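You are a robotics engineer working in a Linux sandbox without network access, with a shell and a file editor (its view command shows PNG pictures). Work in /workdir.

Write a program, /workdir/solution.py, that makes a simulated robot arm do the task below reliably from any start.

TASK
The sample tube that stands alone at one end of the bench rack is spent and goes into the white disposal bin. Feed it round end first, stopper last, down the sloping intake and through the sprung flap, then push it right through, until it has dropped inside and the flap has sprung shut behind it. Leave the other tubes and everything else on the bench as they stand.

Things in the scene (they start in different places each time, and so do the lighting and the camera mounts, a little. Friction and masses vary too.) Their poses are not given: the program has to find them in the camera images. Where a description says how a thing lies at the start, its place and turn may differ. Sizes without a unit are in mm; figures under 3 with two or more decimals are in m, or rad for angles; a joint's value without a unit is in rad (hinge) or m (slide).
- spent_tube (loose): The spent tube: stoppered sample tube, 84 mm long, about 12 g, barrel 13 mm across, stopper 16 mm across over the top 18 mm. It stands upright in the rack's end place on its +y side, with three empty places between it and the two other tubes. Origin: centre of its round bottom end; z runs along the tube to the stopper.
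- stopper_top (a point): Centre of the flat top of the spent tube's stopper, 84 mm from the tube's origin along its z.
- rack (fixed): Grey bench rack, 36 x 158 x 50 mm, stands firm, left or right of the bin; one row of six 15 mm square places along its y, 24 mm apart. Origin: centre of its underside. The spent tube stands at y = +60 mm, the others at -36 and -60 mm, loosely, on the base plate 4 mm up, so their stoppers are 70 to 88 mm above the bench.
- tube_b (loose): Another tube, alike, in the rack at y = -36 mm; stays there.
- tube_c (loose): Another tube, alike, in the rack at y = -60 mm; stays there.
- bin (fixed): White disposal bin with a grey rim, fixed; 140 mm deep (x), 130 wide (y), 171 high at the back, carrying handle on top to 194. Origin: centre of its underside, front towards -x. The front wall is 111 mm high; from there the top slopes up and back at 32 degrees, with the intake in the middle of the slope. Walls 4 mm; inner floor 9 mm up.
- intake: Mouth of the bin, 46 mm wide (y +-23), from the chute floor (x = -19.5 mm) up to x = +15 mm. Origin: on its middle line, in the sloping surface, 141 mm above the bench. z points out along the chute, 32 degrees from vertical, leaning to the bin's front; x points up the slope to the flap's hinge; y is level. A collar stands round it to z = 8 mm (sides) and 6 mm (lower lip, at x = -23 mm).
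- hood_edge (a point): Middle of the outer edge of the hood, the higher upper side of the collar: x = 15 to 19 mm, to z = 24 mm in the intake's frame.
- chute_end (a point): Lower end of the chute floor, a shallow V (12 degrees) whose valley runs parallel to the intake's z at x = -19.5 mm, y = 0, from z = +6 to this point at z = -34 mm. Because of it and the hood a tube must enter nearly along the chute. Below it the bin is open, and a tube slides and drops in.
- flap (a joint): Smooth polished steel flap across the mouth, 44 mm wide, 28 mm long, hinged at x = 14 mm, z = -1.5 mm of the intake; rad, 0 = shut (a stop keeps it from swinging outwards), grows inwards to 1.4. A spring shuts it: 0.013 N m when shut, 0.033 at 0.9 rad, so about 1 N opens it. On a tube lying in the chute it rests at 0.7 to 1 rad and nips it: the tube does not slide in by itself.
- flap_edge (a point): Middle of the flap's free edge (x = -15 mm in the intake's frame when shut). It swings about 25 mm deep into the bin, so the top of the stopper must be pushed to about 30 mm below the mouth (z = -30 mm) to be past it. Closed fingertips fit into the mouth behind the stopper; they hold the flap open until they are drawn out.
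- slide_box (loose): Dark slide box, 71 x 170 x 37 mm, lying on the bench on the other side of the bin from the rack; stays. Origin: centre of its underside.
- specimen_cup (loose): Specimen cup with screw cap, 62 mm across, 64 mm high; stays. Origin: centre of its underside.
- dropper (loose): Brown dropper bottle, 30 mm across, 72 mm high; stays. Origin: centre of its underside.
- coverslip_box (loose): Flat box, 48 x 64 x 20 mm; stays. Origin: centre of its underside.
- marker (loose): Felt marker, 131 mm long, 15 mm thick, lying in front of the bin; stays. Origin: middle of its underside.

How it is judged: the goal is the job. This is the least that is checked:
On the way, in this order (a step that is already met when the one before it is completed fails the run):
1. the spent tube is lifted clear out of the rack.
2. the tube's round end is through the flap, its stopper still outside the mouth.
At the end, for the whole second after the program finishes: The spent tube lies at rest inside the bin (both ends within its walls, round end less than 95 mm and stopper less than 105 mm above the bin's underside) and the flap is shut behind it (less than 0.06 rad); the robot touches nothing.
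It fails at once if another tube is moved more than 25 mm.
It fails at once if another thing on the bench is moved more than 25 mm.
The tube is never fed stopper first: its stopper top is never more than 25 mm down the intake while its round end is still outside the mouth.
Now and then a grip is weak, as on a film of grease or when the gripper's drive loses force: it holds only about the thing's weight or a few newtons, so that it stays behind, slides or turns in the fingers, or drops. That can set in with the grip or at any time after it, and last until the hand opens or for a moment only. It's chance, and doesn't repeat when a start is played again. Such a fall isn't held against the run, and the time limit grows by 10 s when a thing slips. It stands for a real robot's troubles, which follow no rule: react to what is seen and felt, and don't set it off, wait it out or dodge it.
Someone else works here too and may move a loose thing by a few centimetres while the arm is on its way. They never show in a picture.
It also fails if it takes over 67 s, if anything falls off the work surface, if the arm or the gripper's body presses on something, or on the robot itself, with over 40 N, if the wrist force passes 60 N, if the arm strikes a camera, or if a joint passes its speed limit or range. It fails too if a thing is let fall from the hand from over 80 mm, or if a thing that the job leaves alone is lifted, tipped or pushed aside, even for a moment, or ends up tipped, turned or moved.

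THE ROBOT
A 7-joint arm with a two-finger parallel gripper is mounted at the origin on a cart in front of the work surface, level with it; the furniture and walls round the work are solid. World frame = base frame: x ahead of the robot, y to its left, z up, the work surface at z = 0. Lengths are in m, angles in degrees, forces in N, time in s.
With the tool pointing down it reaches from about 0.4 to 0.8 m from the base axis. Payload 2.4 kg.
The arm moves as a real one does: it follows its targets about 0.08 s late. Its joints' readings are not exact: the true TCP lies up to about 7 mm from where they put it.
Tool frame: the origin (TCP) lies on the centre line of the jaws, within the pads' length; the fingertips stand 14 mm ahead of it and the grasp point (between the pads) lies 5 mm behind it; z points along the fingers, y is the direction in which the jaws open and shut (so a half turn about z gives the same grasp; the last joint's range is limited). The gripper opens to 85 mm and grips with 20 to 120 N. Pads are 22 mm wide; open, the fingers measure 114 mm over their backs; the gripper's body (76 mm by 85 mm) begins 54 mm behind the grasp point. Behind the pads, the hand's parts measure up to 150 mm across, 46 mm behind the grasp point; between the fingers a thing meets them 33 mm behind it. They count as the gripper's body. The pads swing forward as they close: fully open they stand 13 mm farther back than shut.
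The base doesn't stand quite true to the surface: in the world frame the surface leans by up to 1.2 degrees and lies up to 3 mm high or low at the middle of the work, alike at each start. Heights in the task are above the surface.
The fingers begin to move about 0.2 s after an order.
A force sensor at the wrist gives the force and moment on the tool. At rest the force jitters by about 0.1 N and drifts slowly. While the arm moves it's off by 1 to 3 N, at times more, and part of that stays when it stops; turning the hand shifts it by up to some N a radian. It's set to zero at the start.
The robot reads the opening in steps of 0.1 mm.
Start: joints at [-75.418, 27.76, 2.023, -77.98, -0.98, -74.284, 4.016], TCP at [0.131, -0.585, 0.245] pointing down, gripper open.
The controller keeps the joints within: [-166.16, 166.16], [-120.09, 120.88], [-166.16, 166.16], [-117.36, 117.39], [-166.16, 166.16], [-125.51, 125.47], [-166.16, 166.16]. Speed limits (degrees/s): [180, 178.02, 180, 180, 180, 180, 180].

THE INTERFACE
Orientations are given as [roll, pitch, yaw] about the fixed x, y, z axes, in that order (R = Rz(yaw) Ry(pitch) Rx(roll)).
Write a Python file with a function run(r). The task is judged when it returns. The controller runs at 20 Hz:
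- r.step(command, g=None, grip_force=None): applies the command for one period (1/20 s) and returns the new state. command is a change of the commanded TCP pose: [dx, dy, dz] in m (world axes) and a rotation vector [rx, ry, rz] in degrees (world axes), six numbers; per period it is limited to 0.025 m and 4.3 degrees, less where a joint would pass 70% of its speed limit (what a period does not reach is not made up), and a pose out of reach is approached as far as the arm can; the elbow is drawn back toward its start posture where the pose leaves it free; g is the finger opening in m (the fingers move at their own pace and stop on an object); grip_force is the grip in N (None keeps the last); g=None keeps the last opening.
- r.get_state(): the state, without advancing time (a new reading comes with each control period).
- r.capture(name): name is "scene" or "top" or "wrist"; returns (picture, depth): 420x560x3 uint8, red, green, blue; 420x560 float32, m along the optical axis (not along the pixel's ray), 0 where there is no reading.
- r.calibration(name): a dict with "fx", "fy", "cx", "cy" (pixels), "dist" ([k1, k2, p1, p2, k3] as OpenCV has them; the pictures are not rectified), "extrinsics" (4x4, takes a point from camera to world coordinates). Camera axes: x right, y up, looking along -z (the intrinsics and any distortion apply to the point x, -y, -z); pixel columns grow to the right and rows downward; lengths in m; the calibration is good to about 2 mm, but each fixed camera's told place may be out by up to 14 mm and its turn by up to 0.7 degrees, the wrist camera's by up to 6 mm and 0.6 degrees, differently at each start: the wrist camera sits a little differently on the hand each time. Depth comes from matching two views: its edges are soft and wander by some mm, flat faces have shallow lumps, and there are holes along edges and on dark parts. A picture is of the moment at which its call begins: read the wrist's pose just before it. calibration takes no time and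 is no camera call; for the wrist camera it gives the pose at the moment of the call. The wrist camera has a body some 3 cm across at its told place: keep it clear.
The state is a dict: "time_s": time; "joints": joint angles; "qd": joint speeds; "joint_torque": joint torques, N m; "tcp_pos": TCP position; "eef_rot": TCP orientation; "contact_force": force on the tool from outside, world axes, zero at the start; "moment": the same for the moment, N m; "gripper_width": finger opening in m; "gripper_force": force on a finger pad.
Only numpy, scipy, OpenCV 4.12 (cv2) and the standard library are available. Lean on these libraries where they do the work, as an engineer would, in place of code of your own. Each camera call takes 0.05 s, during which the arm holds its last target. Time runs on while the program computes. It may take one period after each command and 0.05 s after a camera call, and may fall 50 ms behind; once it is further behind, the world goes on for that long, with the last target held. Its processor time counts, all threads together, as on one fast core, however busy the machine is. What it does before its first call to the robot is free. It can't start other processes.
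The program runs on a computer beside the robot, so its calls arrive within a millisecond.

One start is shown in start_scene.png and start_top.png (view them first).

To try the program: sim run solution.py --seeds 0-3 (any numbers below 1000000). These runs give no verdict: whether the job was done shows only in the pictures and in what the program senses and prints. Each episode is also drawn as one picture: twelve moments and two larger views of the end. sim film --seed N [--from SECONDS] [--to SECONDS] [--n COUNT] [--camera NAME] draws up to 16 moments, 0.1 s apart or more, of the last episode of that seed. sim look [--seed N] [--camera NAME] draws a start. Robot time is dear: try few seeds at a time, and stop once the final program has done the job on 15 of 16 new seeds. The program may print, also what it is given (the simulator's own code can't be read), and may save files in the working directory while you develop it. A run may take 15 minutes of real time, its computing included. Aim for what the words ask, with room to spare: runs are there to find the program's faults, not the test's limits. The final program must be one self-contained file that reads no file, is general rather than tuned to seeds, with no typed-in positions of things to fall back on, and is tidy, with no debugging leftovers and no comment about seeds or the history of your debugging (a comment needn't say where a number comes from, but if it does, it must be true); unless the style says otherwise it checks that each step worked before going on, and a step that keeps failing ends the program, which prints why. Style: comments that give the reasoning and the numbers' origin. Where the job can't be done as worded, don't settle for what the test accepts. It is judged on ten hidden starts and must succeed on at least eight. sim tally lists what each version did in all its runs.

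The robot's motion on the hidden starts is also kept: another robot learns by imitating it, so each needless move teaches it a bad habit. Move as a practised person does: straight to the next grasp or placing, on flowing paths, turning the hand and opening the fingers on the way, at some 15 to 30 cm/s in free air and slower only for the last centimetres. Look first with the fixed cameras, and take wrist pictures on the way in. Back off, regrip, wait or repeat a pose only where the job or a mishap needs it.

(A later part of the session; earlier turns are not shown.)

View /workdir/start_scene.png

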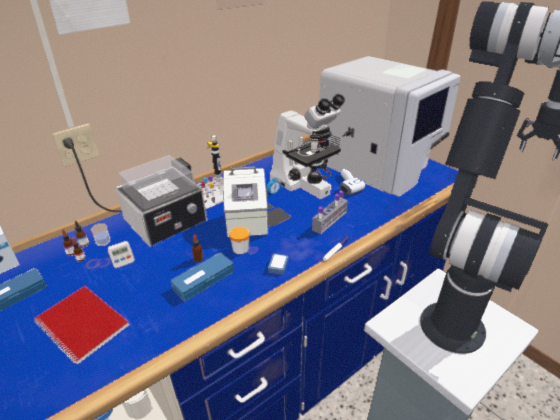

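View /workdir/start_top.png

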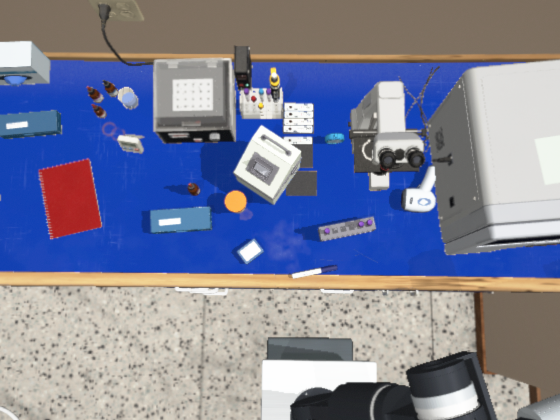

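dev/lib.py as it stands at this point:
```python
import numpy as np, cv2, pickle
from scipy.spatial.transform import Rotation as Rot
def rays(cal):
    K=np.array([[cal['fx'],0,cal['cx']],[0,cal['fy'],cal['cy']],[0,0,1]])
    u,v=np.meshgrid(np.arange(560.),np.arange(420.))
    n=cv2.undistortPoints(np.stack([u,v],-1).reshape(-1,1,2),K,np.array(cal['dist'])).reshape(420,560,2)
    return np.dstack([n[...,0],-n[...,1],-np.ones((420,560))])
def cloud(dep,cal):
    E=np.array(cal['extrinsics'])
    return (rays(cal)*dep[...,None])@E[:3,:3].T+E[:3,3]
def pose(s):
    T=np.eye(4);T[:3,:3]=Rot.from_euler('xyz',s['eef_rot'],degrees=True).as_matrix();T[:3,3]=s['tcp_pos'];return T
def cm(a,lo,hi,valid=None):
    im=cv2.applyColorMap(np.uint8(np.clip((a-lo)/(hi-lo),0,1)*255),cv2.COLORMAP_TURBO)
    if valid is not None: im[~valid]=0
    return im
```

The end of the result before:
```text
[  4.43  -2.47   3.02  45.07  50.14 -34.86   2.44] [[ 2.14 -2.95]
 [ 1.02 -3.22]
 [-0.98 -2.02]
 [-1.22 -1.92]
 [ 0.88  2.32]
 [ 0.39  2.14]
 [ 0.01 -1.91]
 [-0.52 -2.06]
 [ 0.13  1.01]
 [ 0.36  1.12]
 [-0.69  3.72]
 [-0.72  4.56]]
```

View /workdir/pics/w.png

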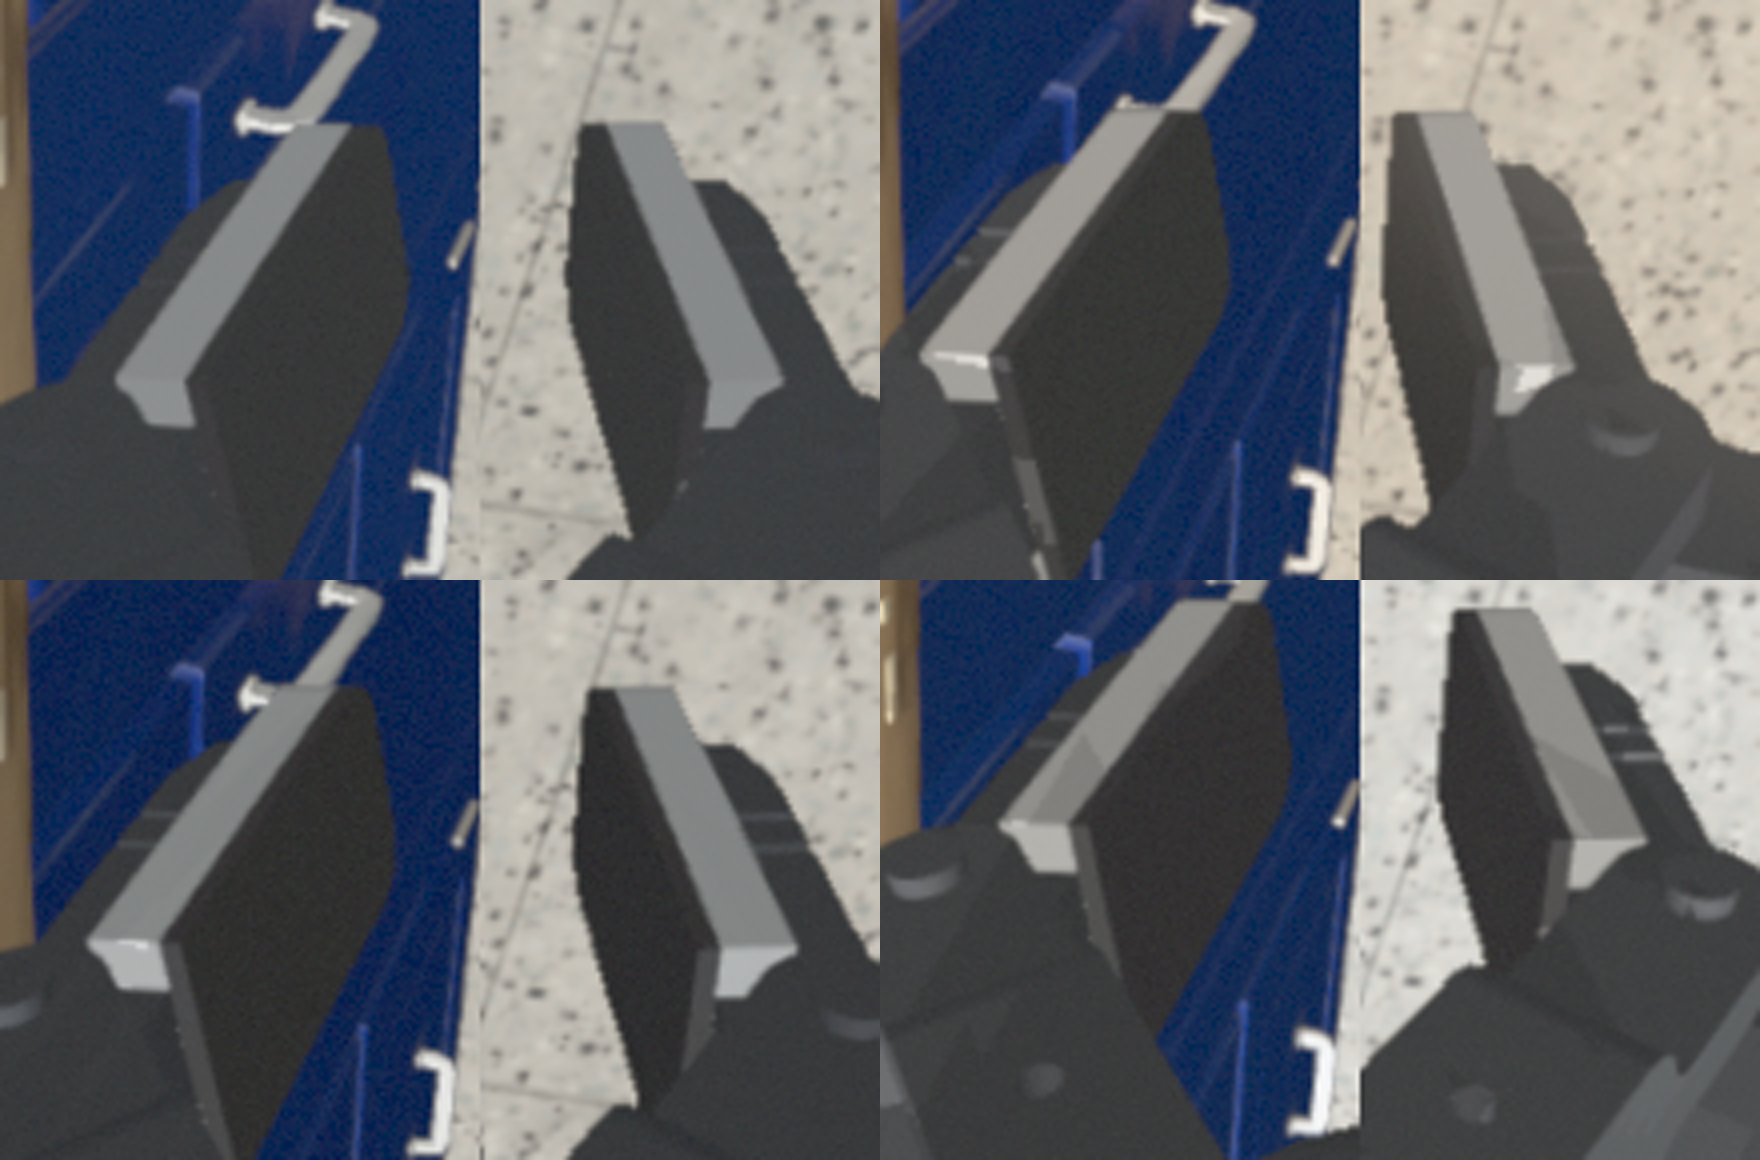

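```bash
cd /workdir; cat > dev/v5.py <<'E'
from lib import *
from scipy.optimize import least_squares
np.set_printoptions(precision=2,suppress=True,linewidth=150)
D=[pickle.load(open('data/start_%03d.pkl'%k,'rb')) for k in range(8)]
cal=D[0]['wrist_cal']
X=np.linalg.inv(pose(D[0]['state']))@cal['extrinsics']
def proj(P,X):
    c=(P-X[:3,3])@X[:3,:3];x=c[...,0]/-c[...,2];y=c[...,1]/c[...,2];k=1+cal['dist'][0]*(x*x+y*y)
    return np.stack([cal['cx']+cal['fx']*x*k,cal['cy']+cal['fy']*y*k],-1)
def model(q):
    yi,yo,zt,xf,yp,sl=q;E=[]
    for s in(-1,1):
        for a,b,br,n in [((11,yi,-2),(11,yi,-33),(0,1,0),10),((11,yo,-11),(11,yo,-33),(0,-1,0),8),
           ((xf,yp,-3),(xf,yp,-22),(-1,0,0),6),((8,yp,zt),(-8,yp,zt),(0,0,1),6),((11,43.2,zt),(11,44.2,zt),(0,0,1),3)]:
            P=np.linspace(a,b,n);P[:,1]+=sl*P[:,2];P*=[1,s,1];t=P[-1]-P[0]
            E.append(np.c_[P,np.tile(t/np.linalg.norm(t),(n,1)),np.tile(np.array(br)*[1,s,1],(n,1))])
    E=np.vstack(E);return E[:,:3]/1000,E[:,3:6],E[:,6:]
def mount(p):
    Y=X.copy();Y[:3,3]+=p[:3]/1000;Y[:3,:3]=Rot.from_rotvec(p[3:6],degrees=True).as_matrix()@X[:3,:3];return Y
def normals(m,Y):
    P,T,B=m;u=proj(P,Y);t=proj(P+T*1e-4,Y)-u;b=proj(P+B*1e-4,Y)-u
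    n=np.c_[-t[:,1],t[:,0]];n/=np.linalg.norm(n,axis=1)[:,None];return u,n*np.sign((n*b).sum(1))[:,None]
def samp(im,uv): 
    uv=uv.astype(np.float32);return cv2.remap(im,uv[...,0],uv[...,1],cv2.INTER_LINEAR,borderMode=cv2.BORDER_REPLICATE)
def search(im,u,n,R):
    s=np.arange(-R-1,R+1.01,.5);pr=samp(im,u[:,None]+n[:,None]*s[:,None]);g=pr[:,2:]-pr[:,:-2];i=np.clip(g.argmax(1),1,g.shape[1]-2);k=np.arange(len(u))
    a,b,c=g[k,i-1],g[k,i],g[k,i+1];o=s[i+1]+.5*np.clip(.5*(a-c)/np.minimum(a-2*b+c,-1e-6),-1,1)
    return u+n*o[:,None],b
q=np.array([44.5,50,1,-11,42.7,0]);ps=[];G=[]
for d in D:
    g=d['wrist'][0].max(2).astype(np.float32);G.append(cv2.GaussianBlur(g,(0,0),.8))
    L=cv2.GaussianBlur(np.log(g+8),(0,0),1.5)
    m=model(q);u,n=normals(m,X)
    gr=np.stack(np.meshgrid(*[np.arange(-9,9.1,1)]*3),-1).reshape(-1,3)
    U=proj(m[0][None]-gr[:,None]/1000,X)
    sc=np.clip(samp(L,U+2*n)-samp(L,U-2*n),-.5,.5).mean(1)
    ps.append(np.r_[gr[sc.argmax()],0,0,0]);print(ps[-1],sc.max())
ps=np.array(ps)
for R in (4,3,2,2):
    obs=[]
    for g,p in zip(G,ps):
        u,n=normals(model(q),mount(p));h,w=search(g,u,n,R);obs.append((h,n,w>2))
    def f(z):
        qq=q.copy();qq[[0,1,3,5]]=z[:4];m=model(qq);o=[]
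        for (h,n,w),p in zip(obs,z[4:].reshape(-1,6)):
            o+=[((proj(m[0],mount(p))-h)*n).sum(1)*w,p[3:]/.35*.4]
        return np.concatenate(o)
    s=least_squares(f,np.r_[q[[0,1,3,5]],ps.ravel()],loss='soft_l1',f_scale=.5);q[[0,1,3,5]]=s.x[:4];ps=s.x[4:].reshape(-1,6)
    print(q,np.std(s.fun))
print(ps,ps.mean(0),np.linalg.norm(ps[:,:3],axis=1))
print(s.fun.reshape(8,-1).mean(0))
rows=[]
for k in (0,2,5,7):
    im=cv2.resize(np.uint8(255*(D[k]['wrist'][0]/255.)**.5),None,fx=4,fy=4,interpolation=cv2.INTER_CUBIC)
    for u in proj(model(q)[0],mount(ps[k])): cv2.circle(im,tuple(np.int32((u+.5)*4)),2,(255,0,0),-1)
    rows.append(np.hstack([im[1100:,120:600],im[1100:,1360:1760]]))
cv2.imwrite('pics/w.png',np.vstack([np.hstack(rows[:2]),np.hstack(rows[2:])])[...,::-1])
E
python3 dev/v5.py
```

View /workdir/pics/w.png

```text
[ 4. -3.  5.  0.  0.  0.] 0.48046535
[ 0. -1.  5.  0.  0.  0.] 0.4889271
[4. 3. 3. 0. 0. 0.] 0.46734184
[ 6. -1.  1.  0.  0.  0.] 0.46740335
[ 0. -1. -3.  0.  0.  0.] 0.48079804
[ 1. -2.  6.  0.  0.  0.] 0.47539446
[1. 1. 4. 0. 0. 0.] 0.47741368
[-3. -2. -1.  0.  0.  0.] 0.47597638
[45.2  50.4   1.   -9.42 42.7  -0.01] 0.6908612097968896
[45.23 50.41  1.   -9.37 42.7  -0.01] 0.5030993020859559
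[45.26 50.44  1.   -9.32 42.7  -0.01] 0.48572592166879824
[45.25 50.43  1.   -9.33 42.7  -0.01] 0.4662385500515409
[[ 5.46 -1.75  3.54 -0.01 -0.14  0.41]
 [ 1.83  0.31  4.11  0.31 -0.2   0.2 ]
 [ 4.45  5.74  2.82  0.6  -0.12  0.5 ]
 [ 7.33  0.8   1.47  0.9  -0.37  0.03]
 [ 1.66  1.12 -3.37  0.45 -0.26  0.44]
 [ 2.1  -1.07  5.97  0.29 -0.09  0.4 ]
 [ 1.88  4.07  2.92  0.82  0.05  0.71]
 [-1.39 -0.54 -1.3   0.69 -0.33 -0.12]] [ 2.91  1.08  2.02  0.51 -0.18  0.32] [6.74 4.51 7.79 7.52 3.92 6.42 5.35 1.97]
[-0.64 -0.63 -0.44 -0.38 -0.35 -0.27 -0.09  0.03  0.18  0.34  0.55  0.5   0.38  0.26  0.15  0.06 -0.05 -0.39  0.16 -0.07 -0.35 -0.35 -0.57 -0.63
 -0.66 -0.58 -0.53 -0.44 -0.28  0.95 -0.15  0.4   0.08  0.37  0.3   0.25  0.27  0.17  0.16  0.05 -0.01 -0.06  0.01 -0.34 -0.24 -0.15 -0.15 -0.1
  0.    0.04 -0.09  0.46  0.72  0.62  0.58  0.76  0.82  0.02 -0.06 -0.19 -0.23 -0.22  0.46  0.24  0.13  0.11  0.58 -0.21  0.37]
```

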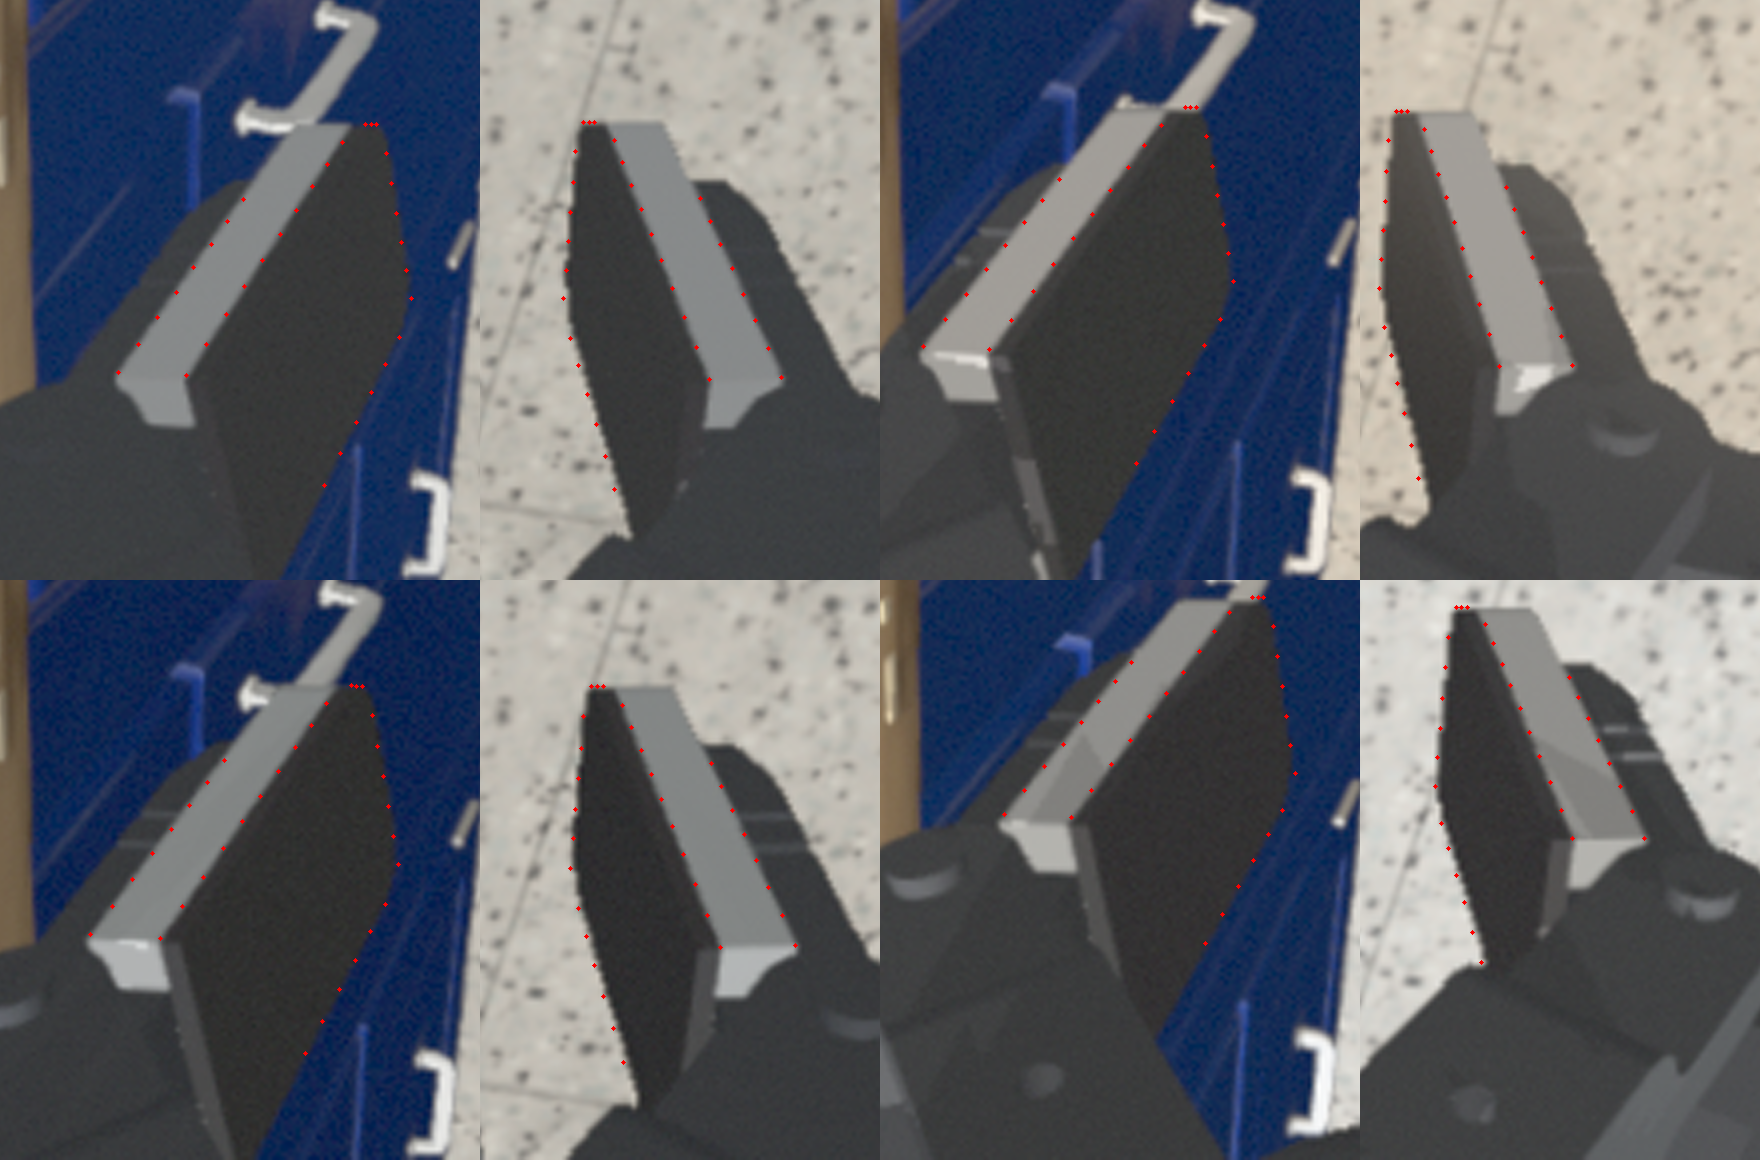

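```bash
cd /workdir; cat > dev/v6.py <<'E'
from lib import *
from scipy import ndimage
np.set_printoptions(precision=4,suppress=True,linewidth=150)
rows=[]
for k in range(8):
    d=pickle.load(open('data/start_%03d.pkl'%k,'rb'))
    for n in ('top','scene'):
        im,dep=d[n];P=cloud(dep,d[n+'_cal'])
        m=(dep>0)&(abs(P[...,2])<.025)&(P[...,0]>.4)&(P[...,0]<.9)&(abs(P[...,1]-.1)<.5)
        Q=P[m];A=np.c_[Q[:,0]-.6,Q[:,1],np.ones(len(Q))];w=np.ones(len(Q),bool)
        for t in (.01,.006,.006): c=np.linalg.lstsq(A[w],Q[w,2],rcond=None)[0];w=abs(A@c-Q[:,2])<t
        print(k,n,np.degrees(c[:2]),c[2],end='   ')
    print()
    im=d['top'][0].astype(np.float32);R,G,B=im.transpose(2,0,1)
    pur=(np.minimum(R,B)-G)/(im.max(2)+10)
    rows.append(cv2.resize(cm(pur,0,.4)[60:300,110:450],None,fx=1.5,fy=1.5,interpolation=0))
cv2.imwrite('pics/d.png',np.vstack([np.hstack(rows[i:i+2]) for i in range(0,8,2)]))
E
python3 dev/v6.py
```

View /workdir/pics/d.png

```text
0 top [ 0.1629 -0.3879] 0.0010653429485347463   0 scene [-0.306   0.1147] -0.00286275351218076   
1 top [ 0.0606 -0.8849] 0.006111901596994068   1 scene [ 0.2739 -0.6412] 0.00014835495021389526   
2 top [-0.2145  0.0425] -0.0017747489487584466   2 scene [ 0.1958 -0.0881] -0.010578317632399357   
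3 top [ 0.291 -0.164] 0.016632988452884506   3 scene [0.2812 0.0692] -0.010619981132460283   
4 top [-0.0094 -0.234 ] -0.0007359701806305221   4 scene [-0.1447 -0.3435] 0.005346015112689241   
5 top [ 0.5635 -0.8938] 0.0057377320143413325   5 scene [ 0.6258 -0.2607] 0.011248607190435411   
6 top [ 0.7254 -0.3916] 0.00718839981812553   6 scene [ 0.2205 -0.1346] -0.01163392331654018   
7 top [ 0.1201 -0.4862] -0.008500639300786268   7 scene [-0.1379 -0.6621] 0.0008699801494036121
```

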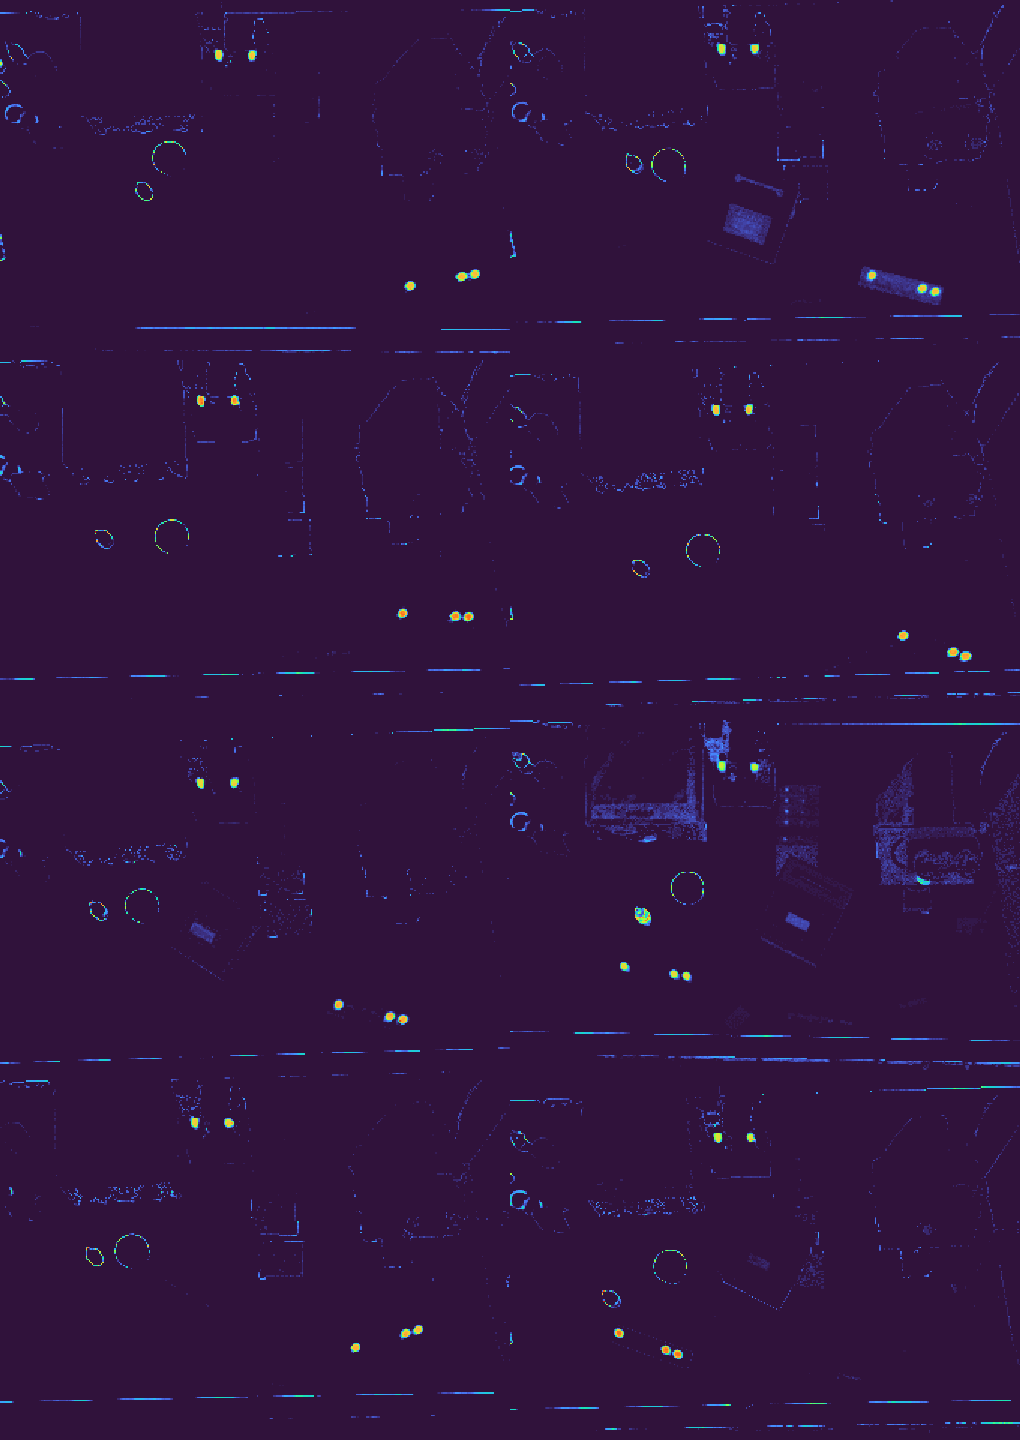

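```bash
cd /workdir; cat > dev/base.py <<'E'
import itertools
from collections import deque
import cv2
import numpy as np
from scipy import ndimage
from scipy.optimize import least_squares
from scipy.spatial.transform import Rotation
cv2.setNumThreads(1)
MM=1e-3; DT=.05
SLOPE=np.radians(32)
def frame(R=np.eye(3),p=(0,0,0)):
    T=np.eye(4);T[:3,:3]=R;T[:3,3]=p;return T
def turn(axes,angles): return Rotation.from_euler(axes,angles,degrees=True).as_matrix()
def apply(T,P): return np.asarray(P)@T[:3,:3].T+T[:3,3]
def unit(v): return v/np.linalg.norm(v,axis=-1,keepdims=True)
inv=np.linalg.inv
INTAKE_IN_BIN=frame(turn('y',-32),(-.07+.03/np.tan(SLOPE),0,.141))
class View:
    _rays={}
    def __init__(s,rgb,depth,cal,pose=None):
        s.rgb,s.depth,s.cal=rgb,depth,cal;s.pose=np.array(cal['extrinsics']) if pose is None else pose
    def rays(s,uv):
        c=s.cal;K=np.array([[c['fx'],0,c['cx']],[0,c['fy'],c['cy']],[0,0,1]])
        n=cv2.undistortPoints(np.asarray(uv,float).reshape(-1,1,2),K,np.array(c['dist']))[:,0]
        return np.c_[n[:,0],-n[:,1],-np.ones(len(n))]@s.pose[:3,:3].T
    def points(s,mask):
        v,u=np.nonzero(mask&(s.depth>0));return s.pose[:3,3]+s.rays(np.c_[u,v])*s.depth[v,u,None]
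    def at_height(s,uv,z):
        d=s.rays(uv);return s.pose[:3,3]+d*((z-s.pose[2,3])/d[:,2:])
    def project(s,P):
        c=(P-s.pose[:3,3])@s.pose[:3,:3];x=c[...,0]/-c[...,2];y=c[...,1]/c[...,2];k=1+s.cal['dist'][0]*(x*x+y*y)
        return np.stack([s.cal['cx']+s.cal['fx']*x*k,s.cal['cy']+s.cal['fy']*y*k],-1)
def purple(rgb):
    R,G,B=cv2.split(cv2.blur(rgb,(2,2)).astype(np.float32)) if 0 else cv2.split(rgb.astype(np.float32))
    return (np.minimum(R,B)-G)/(np.maximum(R,B)+10)
def survey(v):
    m=np.zeros(v.depth.shape,bool);m[:]=True
    P=v.points(m)
    near=(P[:,0]>.38)&(P[:,0]<.85)&(abs(P[:,1])<.6)
    P=P[near];Q=P[abs(P[:,2])<.03][::7];A=np.c_[Q[:,:2],np.ones(len(Q))];w=np.ones(len(Q),bool)
    for t in (.012,.007,.007): c=np.linalg.lstsq(A[w],Q[w,2],rcond=None)[0];w=abs(A@c-Q[:,2])<t
    P[:,2]-=P[:,:2]@c[:2]+c[2]
    pu=cv2.GaussianBlur(purple(v.rgb),(0,0),1)
    vv,uu=np.nonzero((pu>.12)&(pu==cv2.dilate(pu,np.ones((5,5)))))
    uv=[]
    for a,b in zip(uu,vv):
        if 3<a<556 and 3<b<416:
            w=np.clip(pu[b-3:b+4,a-3:a+4]-.06,0,None);uv.append(np.array(ndimage.center_of_mass(w))[::-1]+[a-3,b-3])
    S=v.at_height(uv,.086+c@[.5,0,1]);S=S[(S[:,0]>.35)&(S[:,0]<.8)&(abs(S[:,1])<.6)]
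    best=None
    for i,j in itertools.permutations(range(len(S)),2):
        e=abs(np.linalg.norm(S[i]-S[j])-.12)
        if e<.012:
            dd=np.linalg.norm(S-(.2*S[i]+.8*S[j]),axis=1);e+=dd.min()
            if best is None or e<best[0]: best=(e,i,j,dd.argmin())
    st=S[list(best[1:])];st[:,2]=.088
    T=P[(P[:,2]>.10)&(P[:,2]<.2)];ij=np.int32((T[:,:2]-[.38,-.6])/.006);g=np.zeros((80,201),np.uint8);g[ij[:,0],ij[:,1]]=1
    g=cv2.morphologyEx(g,cv2.MORPH_OPEN,np.ones((4,4)));n,lab=cv2.connectedComponents(g,connectivity=4);bb=None
    for k in range(1,n):
        C=T[lab[ij[:,0],ij[:,1]]==k]
        if len(C)<800: continue
        cen,size,ang=cv2.minAreaRect(np.float32(C[:,:2]*1000))
        for a in ang+np.arange(4)*90:
            B=frame(turn('z',a),np.r_[cen,0]*MM);L=apply(inv(B),C)
            e=np.median(abs(np.minimum(.111+(L[:,0]+.07)*np.tan(SLOPE),.171)-L[:,2]))+.3*(abs(max(size)-140)+abs(min(size)-130))*MM
            if bb is None or e<bb[0]: bb=(e,B,size,a)
    return st,bb,best[0]
def pad_edges():
    E=[]
    for s in(-1,1):
        for a,b,br,n in [((11,45.25,-2),(11,45.6,-32),(0,1,0),10),((11,50.55,-11),(11,50.75,-32),(0,-1,0),8),
           ((-9.3,42.7,-3),(-9.3,42.9,-22),(-1,0,0),6),((8,42.7,1),(-8,42.7,1),(0,0,1),6),((11,43.2,1),(11,44.2,1),(0,0,1),3)]:
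            P=np.linspace(a,b,n)*[1,s,1];t=P[-1]-P[0]
            E.append(np.c_[P,np.tile(t/np.linalg.norm(t),(n,1)),np.tile(np.array(br)*[1,s,1],(n,1))])
    E=np.vstack(E);return E[:,:3]/1000,E[:,3:6],E[:,6:]
def samp(im,uv): 
    uv=uv.astype(np.float32);return cv2.remap(im,uv[...,0],uv[...,1],cv2.INTER_LINEAR,borderMode=cv2.BORDER_REPLICATE)
def normals(v,P,T,B):
    u=v.project(P);t=v.project(P+T*1e-4)-u;b=v.project(P+B*1e-4)-u
    n=unit(np.c_[-t[:,1],t[:,0]]);return u,n*np.sign((n*b).sum(1))[:,None]
def search(im,u,n,R):
    s=np.arange(-R-1,R+1.01,.5);pr=samp(im,u[:,None]+n[:,None]*s[:,None]);g=pr[:,2:]-pr[:,:-2];i=np.clip(g.argmax(1),1,g.shape[1]-2);k=np.arange(len(u))
    a,b,c=g[k,i-1],g[k,i],g[k,i+1];o=s[i+1]+.5*np.clip(.5*(a-c)/np.minimum(a-2*b+c,-1e-6),-1,1)
    return u+n*o[:,None],b
def mount(v):
    P,T,B=pad_edges();g=v.rgb.max(2).astype(np.float32);L=cv2.GaussianBlur(np.log(g+8),(0,0),1.5);g=cv2.GaussianBlur(g,(0,0),.8)
    u,n=normals(v,P,T,B);gr=np.stack(np.meshgrid(*[np.arange(-9,9.1,1)]*3),-1).reshape(-1,3)*MM
    U=v.project(P[None]+gr[:,None]);t=gr[np.clip(samp(L,U+2*n)-samp(L,U-2*n),-.5,.5).mean(1).argmax()]
    for R in (4,2):
        u,n=normals(v,P+t,T,B);h,w=search(g,u,n,R)
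        t=least_squares(lambda t:((v.project(P+t*MM)-h)*n).sum(1)*(w>2),t/MM,loss='soft_l1',f_scale=.5).x*MM
    return frame(p=-t)@v.pose
def tcp(s): return frame(turn('xyz',s['eef_rot']),s['tcp_pos'])
class Arm:
    def __init__(s,r):
        s.r=r;s.state=r.get_state();s.cmd=tcp(s.state);s.lead=s.cmd.copy();s.w=np.convolve(np.ones(5),np.ones(4))/20
        s.trail=deque([s.cmd]*8,8);s.g=None;s.f=None;s.log=[]
    def tick(s):
        s.trail.append(s.lead.copy());T=np.tensordot(s.w,np.array(s.trail),1);T[:3,:3]=Rotation.from_matrix(T[:3,:3]).as_matrix()
        d=np.r_[T[:3,3]-s.cmd[:3,3],Rotation.from_matrix(T[:3,:3]@s.cmd[:3,:3].T).as_rotvec(degrees=True)]
        s.state=s.r.step(d,s.g,s.f);s.cmd=T;s.log.append((s.state,T))
    def go(s,T,v=.25,w=70):
        while 1:
            dp=T[:3,3]-s.lead[:3,3];dr=Rotation.from_matrix(T[:3,:3]@s.lead[:3,:3].T).as_rotvec(degrees=True)
            n=max(np.linalg.norm(dp)/v,np.linalg.norm(dr)/w)/DT;k=1/max(n,1)
            s.lead=frame(Rotation.from_rotvec(dr*k,degrees=True).as_matrix()@s.lead[:3,:3],s.lead[:3,3]+dp*k);s.tick()
            if n<=1:return
    def wait(s,n):
        for _ in range(n): s.tick()
E
cat > dev/v7.py <<'E'
from base import *
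import pickle,time
np.set_printoptions(precision=4,suppress=True,linewidth=150)
for k in range(8):
    d=pickle.load(open('data/start_%03d.pkl'%k,'rb'));t=time.time()
    st,bb,e=survey(View(*d['top'],d['top_cal']));t1=time.time()
    X=inv(tcp(d['state']))@d['wrist_cal']['extrinsics']
    M=mount(View(*d['wrist'],d['wrist_cal'],X))
    print(st[0],st[2],round(e,4),round(bb[0],4),bb[1][:2,3],np.round(bb[2]),round(bb[3]),(M-X)[:3,3],t1-t,time.time()-t1)
E
python3 dev/v7.py
```

```text
[ 0.468  -0.1425  0.088 ] [ 0.4849 -0.2371  0.088 ] 0.0002 0.0113 [0.6553 0.0485] [147. 147.] 323 [ 0.0054 -0.0025  0.0031] 0.11191415786743164 0.14945650100708008
[ 0.4618 -0.0752  0.088 ] [ 0.4363 -0.1674  0.088 ] 0.0006 0.0087 [0.5792 0.1472] [133. 150.] 339 [ 0.0017 -0.0006  0.0036] 0.07290840148925781 0.06650710105895996
[ 0.4803 -0.1325  0.088 ] [ 0.4731 -0.2279  0.088 ] 0.0013 0.0081 [0.6409 0.1595] [124. 147.] 354 [0.0047 0.0037 0.002 ] 0.060556650161743164 0.07210731506347656
[ 0.4652 -0.1203  0.088 ] [ 0.4315 -0.2099  0.088 ] 0.0012 0.0089 [0.6092 0.0836] [134. 147.] 330 [ 0.0067 -0.001   0.0001] 0.07211589813232422 0.06872224807739258
[ 0.46   -0.0267  0.088 ] [ 0.4348 -0.1181  0.088 ] 0.0015 0.0092 [0.6181 0.2018] [137. 148.] 330 [ 0.0014 -0.0006 -0.0042] 0.06219816207885742 0.06935524940490723
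[0.508  0.3805 0.088 ] [0.4958 0.286  0.088 ] 0.0011 0.0108 [0.6204 0.044 ] [137. 148.] 337 [ 0.0022 -0.0023  0.0055] 0.07379913330078125 0.07056784629821777
[ 0.4786 -0.0759  0.088 ] [ 0.5034 -0.1682  0.088 ] 0.0012 0.0101 [0.6514 0.1887] [137. 145.] 336 [0.0024 0.0013 0.0023] 0.06208467483520508 0.06541681289672852
[0.5257 0.4035 0.088 ] [0.4908 0.3146 0.088 ] 0.0012 0.0084 [0.6673 0.1237] [137. 146.] 332 [-0.002  -0.0018 -0.0019] 0.06989240646362305 0.06667423248291016
```

```bash
cd /workdir; cat > dev/ex1.py <<'E'
import sys,os,pickle
sys.path.insert(0,'/workdir/dev')
from base import *
def run(r):
    a=Arm(r);shots=[]
    top=View(*r.capture('top'),r.calibration('top'))
    cal=r.calibration('wrist');X=inv(tcp(r.get_state()))@cal['extrinsics']
    M=mount(View(*r.capture('wrist'),cal,X))
    st,bb,_=survey(top);B=bb[1];I=B@INTAKE_IN_BIN
    def shot(tag):
        s=r.get_state();rgb,dep=r.capture('wrist');shots.append((tag,s,rgb,dep));return View(rgb,dep,cal,tcp(s)@M)
    def down(yaw): return turn('xyz',(180,0,yaw))
    a.g=.04
    def pol(rr,b,z): return (rr*np.cos(np.radians(b)),rr*np.sin(np.radians(b)),z)
    a.go(frame(down(-35),pol(.42,-52,.25)));a.go(frame(down(-10),pol(.41,-30,.25)))
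    s0=st[0].copy()
    if s0[1]>.1: a.go(frame(down(0),pol(.42,5,.25)))
    for h in (.13,.08):
        a.go(frame(down(0),s0+[0,0,h]));v=shot('mv%.2f'%h)
    a.wait(14)
    def est(v,s0):
        P=v.points(cv2.erode(np.uint8(purple(v.rgb)>.15),np.ones((5,5)))>0);P=P[np.linalg.norm(P-s0,axis=1)<.045]
        z=np.percentile(P[:,2],75);Q=P[P[:,2]>z-.003];return np.r_[Q[:,:2].mean(0),z]
    s0=est(shot('h8'),s0);print(st[0],s0)
    a.go(frame(down(0),s0+[0,0,.04]),.1);a.wait(14);s0=est(shot('h4'),s0);print(s0)
    for y in (60,120,-50,0):
        a.go(frame(down(y),s0+[0,0,.04]),.1);a.wait(14);print(y,est(shot('y%d'%y),s0))
    a.go(frame(down(0),s0+[0,0,-.003]),.06);a.wait(12);shot('pre')
    a.g=0;a.f=30;a.wait(20);shot('grip');print(a.state)
    a.go(frame(down(0),s0+[0,0,.15]),.15);shot('lift')
    H=lambda x,z:I@frame(turn('x',180),(x,0,z))
    a.go(H(-.009,.16));shot('mv');a.wait(14);shot('b160');print(a.state)
    for z in (.135,):
        a.go(H(-.009,z),.05);a.wait(14);shot('b%d'%(z*1000))
    sc=(r.capture('scene'),r.calibration('scene'))
    pickle.dump(dict(shots=shots,cal=cal,M=M,X=X,B=B,st=st,log=a.log,scene=sc),open('/workdir/data/ex_%03d.pkl'%len([f for f in os.listdir('/workdir/data') if f[:2]=='ex']),'wb'))
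E
sim run dev/ex1.py --seeds 0; sim run dev/ex1.py --seeds 7; ls pics
```

```text
seed 0: ran (20.92 s, 0.12 s of it while the program computed)
  peaks (forces smoothed over 0.04 s; joint_speed as a share of its limit): {'wrist_N': 2.89, 'joint_speed': 0.55}
  printed:
    [ 0.46798013 -0.14253466  0.088     ] [ 0.46927694 -0.13785208  0.08850013]
    [ 0.469344   -0.13856907  0.08841676]
    60 [ 0.46768362 -0.13542492  0.08859258]
    120 [ 0.46394087 -0.13562152  0.0884845 ]
    -50 [ 0.46846379 -0.14092428  0.08803481]
    0 [ 0.46961248 -0.13846673  0.08827227]
    {'time_s': 15.1667, 'joints': array([  -8.09082097,   26.98615844,   -5.56185364, -105.99387483,
              3.45482279,  -47.14235571,  -15.35861595]), 'qd': array([-0.07309883, -0.03182301,  0.17076086,  0.04937825, -0.17086639,
            0.012337  ,  0.04660401]), 'joint_torque': array([ -2.00266983, -34.60808794,   0.36573724,   8.45767454,
            -1.19435198,   0.45826983,   0.11155712]), 'tcp_pos': array([ 0.46929336, -0.13889341,  0.08569337]), 'eef_rot': array([-1.79997876e+02, -4.02395887e-02, -6.47558414e-03]), 'contact_force': array([-1.92421411, -0.83470611, -0.00962475]), 'moment': array([-0.03843141,  0.07667844,  0.00376224]), 'gripper_force': 29.214545488357544, 'gripper_width': 0.014559999999999998}
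    {'time_s': 18.2167, 'joints': array([  34.88458769,   16.3195287 ,   -7.10391183, -101.54351995,
            -34.43474836,  -53.2574265 ,   84.36439294]), 'qd': array([ 2.2003353 ,  0.94190902, -2.34242244,  0.49685433,  1.18853862,
            0.01108712, -0.796807  ]), 'joint_torque': array([  2.47491433, -21.32144635,  -4.39444637,  16.22792508,
            -0.66089457,   0.64319152,  -0.09462417]), 'tcp_pos': array([0.5639266 , 0.11619563, 0.27285877]), 'eef_rot': array([179.95474449, -32.09673098, -37.18184311]), 'contact_force': array([-0.898789  , -0.41482477, -0.87536618]), 'moment': array([ 0.2292818 ,  0.3366774 , -0.00326996]), 'gripper_force': 29.21208679676056, 'gripper_width': 0.014559999999999998}
seed 0 drawn, picture: /workdir/pics/film_9_0.png
1 run
seed 7: ran (21.15 s, 0.05 s of it while the program computed)
  peaks (forces smoothed over 0.04 s; joint_speed as a share of its limit): {'wrist_N': 2.51, 'joint_speed': 0.42}
  printed:
    [ 0.47864037 -0.07587258  0.088     ] [ 0.47742049 -0.07323343  0.08896757]
    [ 0.47784074 -0.07330565  0.08882664]
    60 [ 0.47663285 -0.06998562  0.08887756]
    120 [ 0.47277455 -0.06930761  0.08887976]
    -50 [ 0.47624496 -0.07563942  0.0884656 ]
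    0 [ 0.47794061 -0.07306613  0.08857462]
    {'time_s': 15.25, 'joints': array([   0.37683801,   26.5486469 ,   -6.39809216, -106.7631719 ,
              3.92008244,  -46.85832247,   -7.99116221]), 'qd': array([-0.12661866, -0.1891425 ,  0.17882317, -0.04141493, -0.09493259,
           -0.0668368 ,  0.14617518]), 'joint_torque': array([ -1.98976858, -34.12672806,   0.25845834,   8.48439177,
            -1.24963094,   0.44229532,   0.12544558]), 'tcp_pos': array([ 0.47779032, -0.07364146,  0.08611751]), 'eef_rot': array([-1.79999325e+02, -3.98731070e-02, -6.10293914e-03]), 'contact_force': array([-0.72436106,  0.19968651, -0.35695023]), 'moment': array([-2.29438627e-05,  3.26769360e-02,  1.35458046e-02]), 'gripper_force': 29.21635776758194, 'gripper_width': 0.014559999999999998}
    {'time_s': 18.45, 'joints': array([ 44.17737355,  17.58210031,  -5.68351311, -99.71128567,
           -34.3026051 , -52.2900608 ,  81.59746127]), 'qd': array([ 2.41534797,  1.03725637, -2.74872215,  0.6112536 ,  1.38400754,
            0.68775921, -0.91349733]), 'joint_torque': array([  2.53732881, -22.36093181,  -4.42945019,  16.37792433,
            -0.65226245,   0.63293943,  -0.12189531]), 'tcp_pos': array([0.54663124, 0.23310477, 0.27288915]), 'eef_rot': array([179.9503766 , -32.09458283, -23.67540396]), 'contact_force': array([-0.86594794,  0.23072326, -0.3367035 ]), 'moment': array([0.15789911, 0.35938431, 0.00789853]), 'gripper_force': 29.217581748962402, 'gripper_width': 0.014559999999999998}
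seed 7 drawn, picture: /workdir/pics/film_10_7.png
1 run
d.png
film_10_7.png
film_9_0.png
s.png
t.png
w.png
```

View /workdir/pics/film_9_0.png

```bash
cd /workdir; cat > dev/v8.py <<'E'
from lib import *
d=pickle.load(open('data/ex_000.pkl','rb'))
S={s[0]:s for s in d['shots']};print(list(S))
L=[]
for t in ['mv0.13','h4','grip','lift','b160','b135']:
    _,s,rgb,dep=S[t];L.append(np.hstack([rgb[...,::-1],cm(dep,.1,.35,dep>0)]))
cv2.imwrite('pics/w.png',np.vstack(L[:3]));cv2.imwrite('pics/d.png',np.vstack(L[3:]))
E
python3 dev/v8.py
```

View /workdir/pics/w.png

View /workdir/pics/d.png

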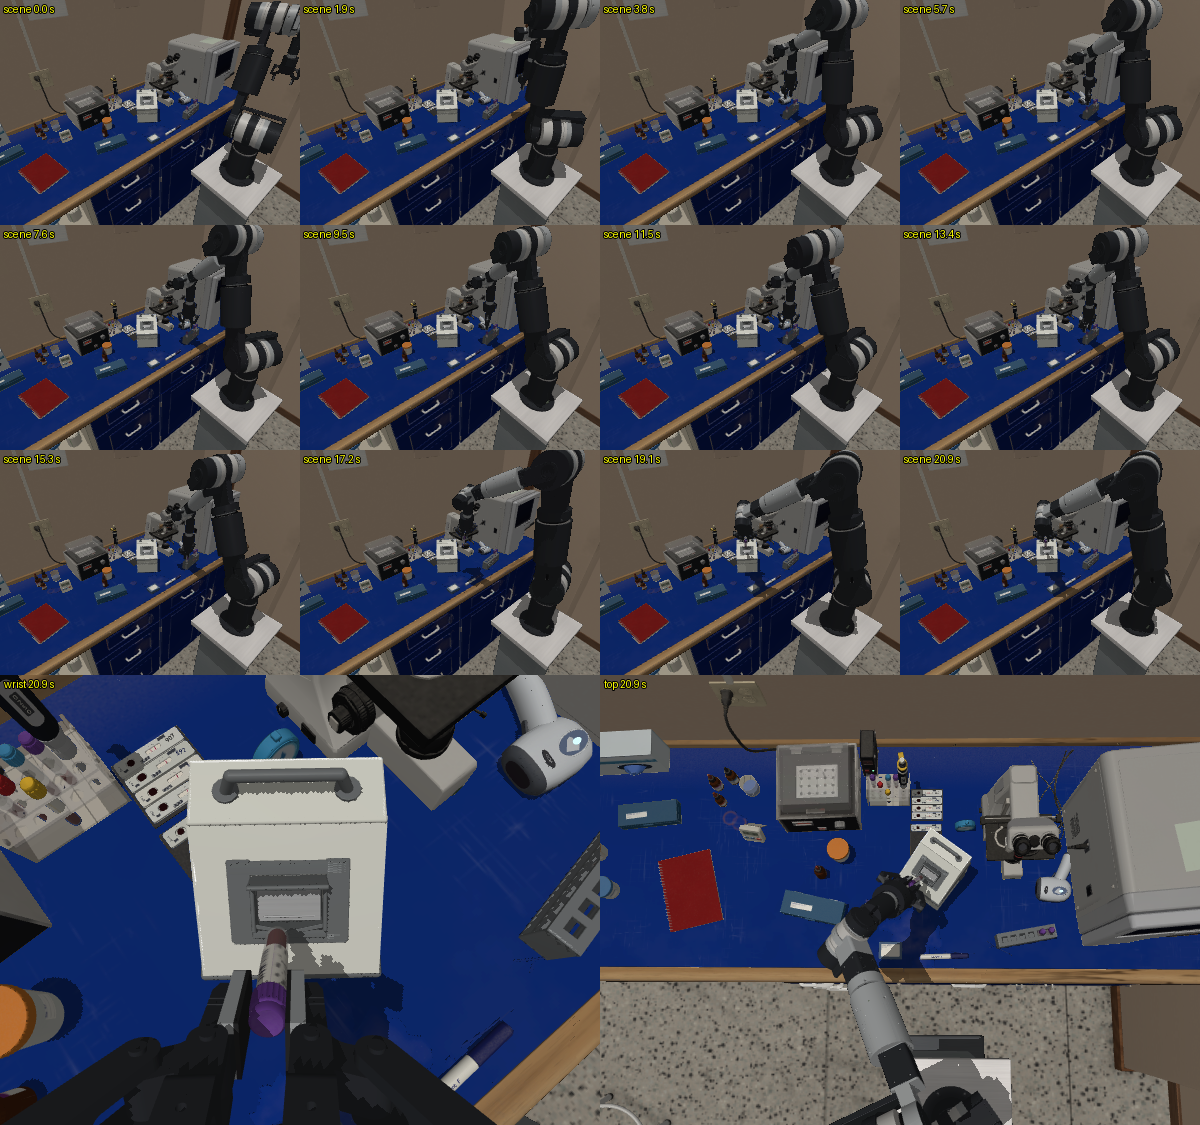

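```text
['mv0.13', 'mv0.08', 'h8', 'h4', 'y60', 'y120', 'y-50', 'y0', 'pre', 'grip', 'lift', 'mv', 'b160', 'b135']
```

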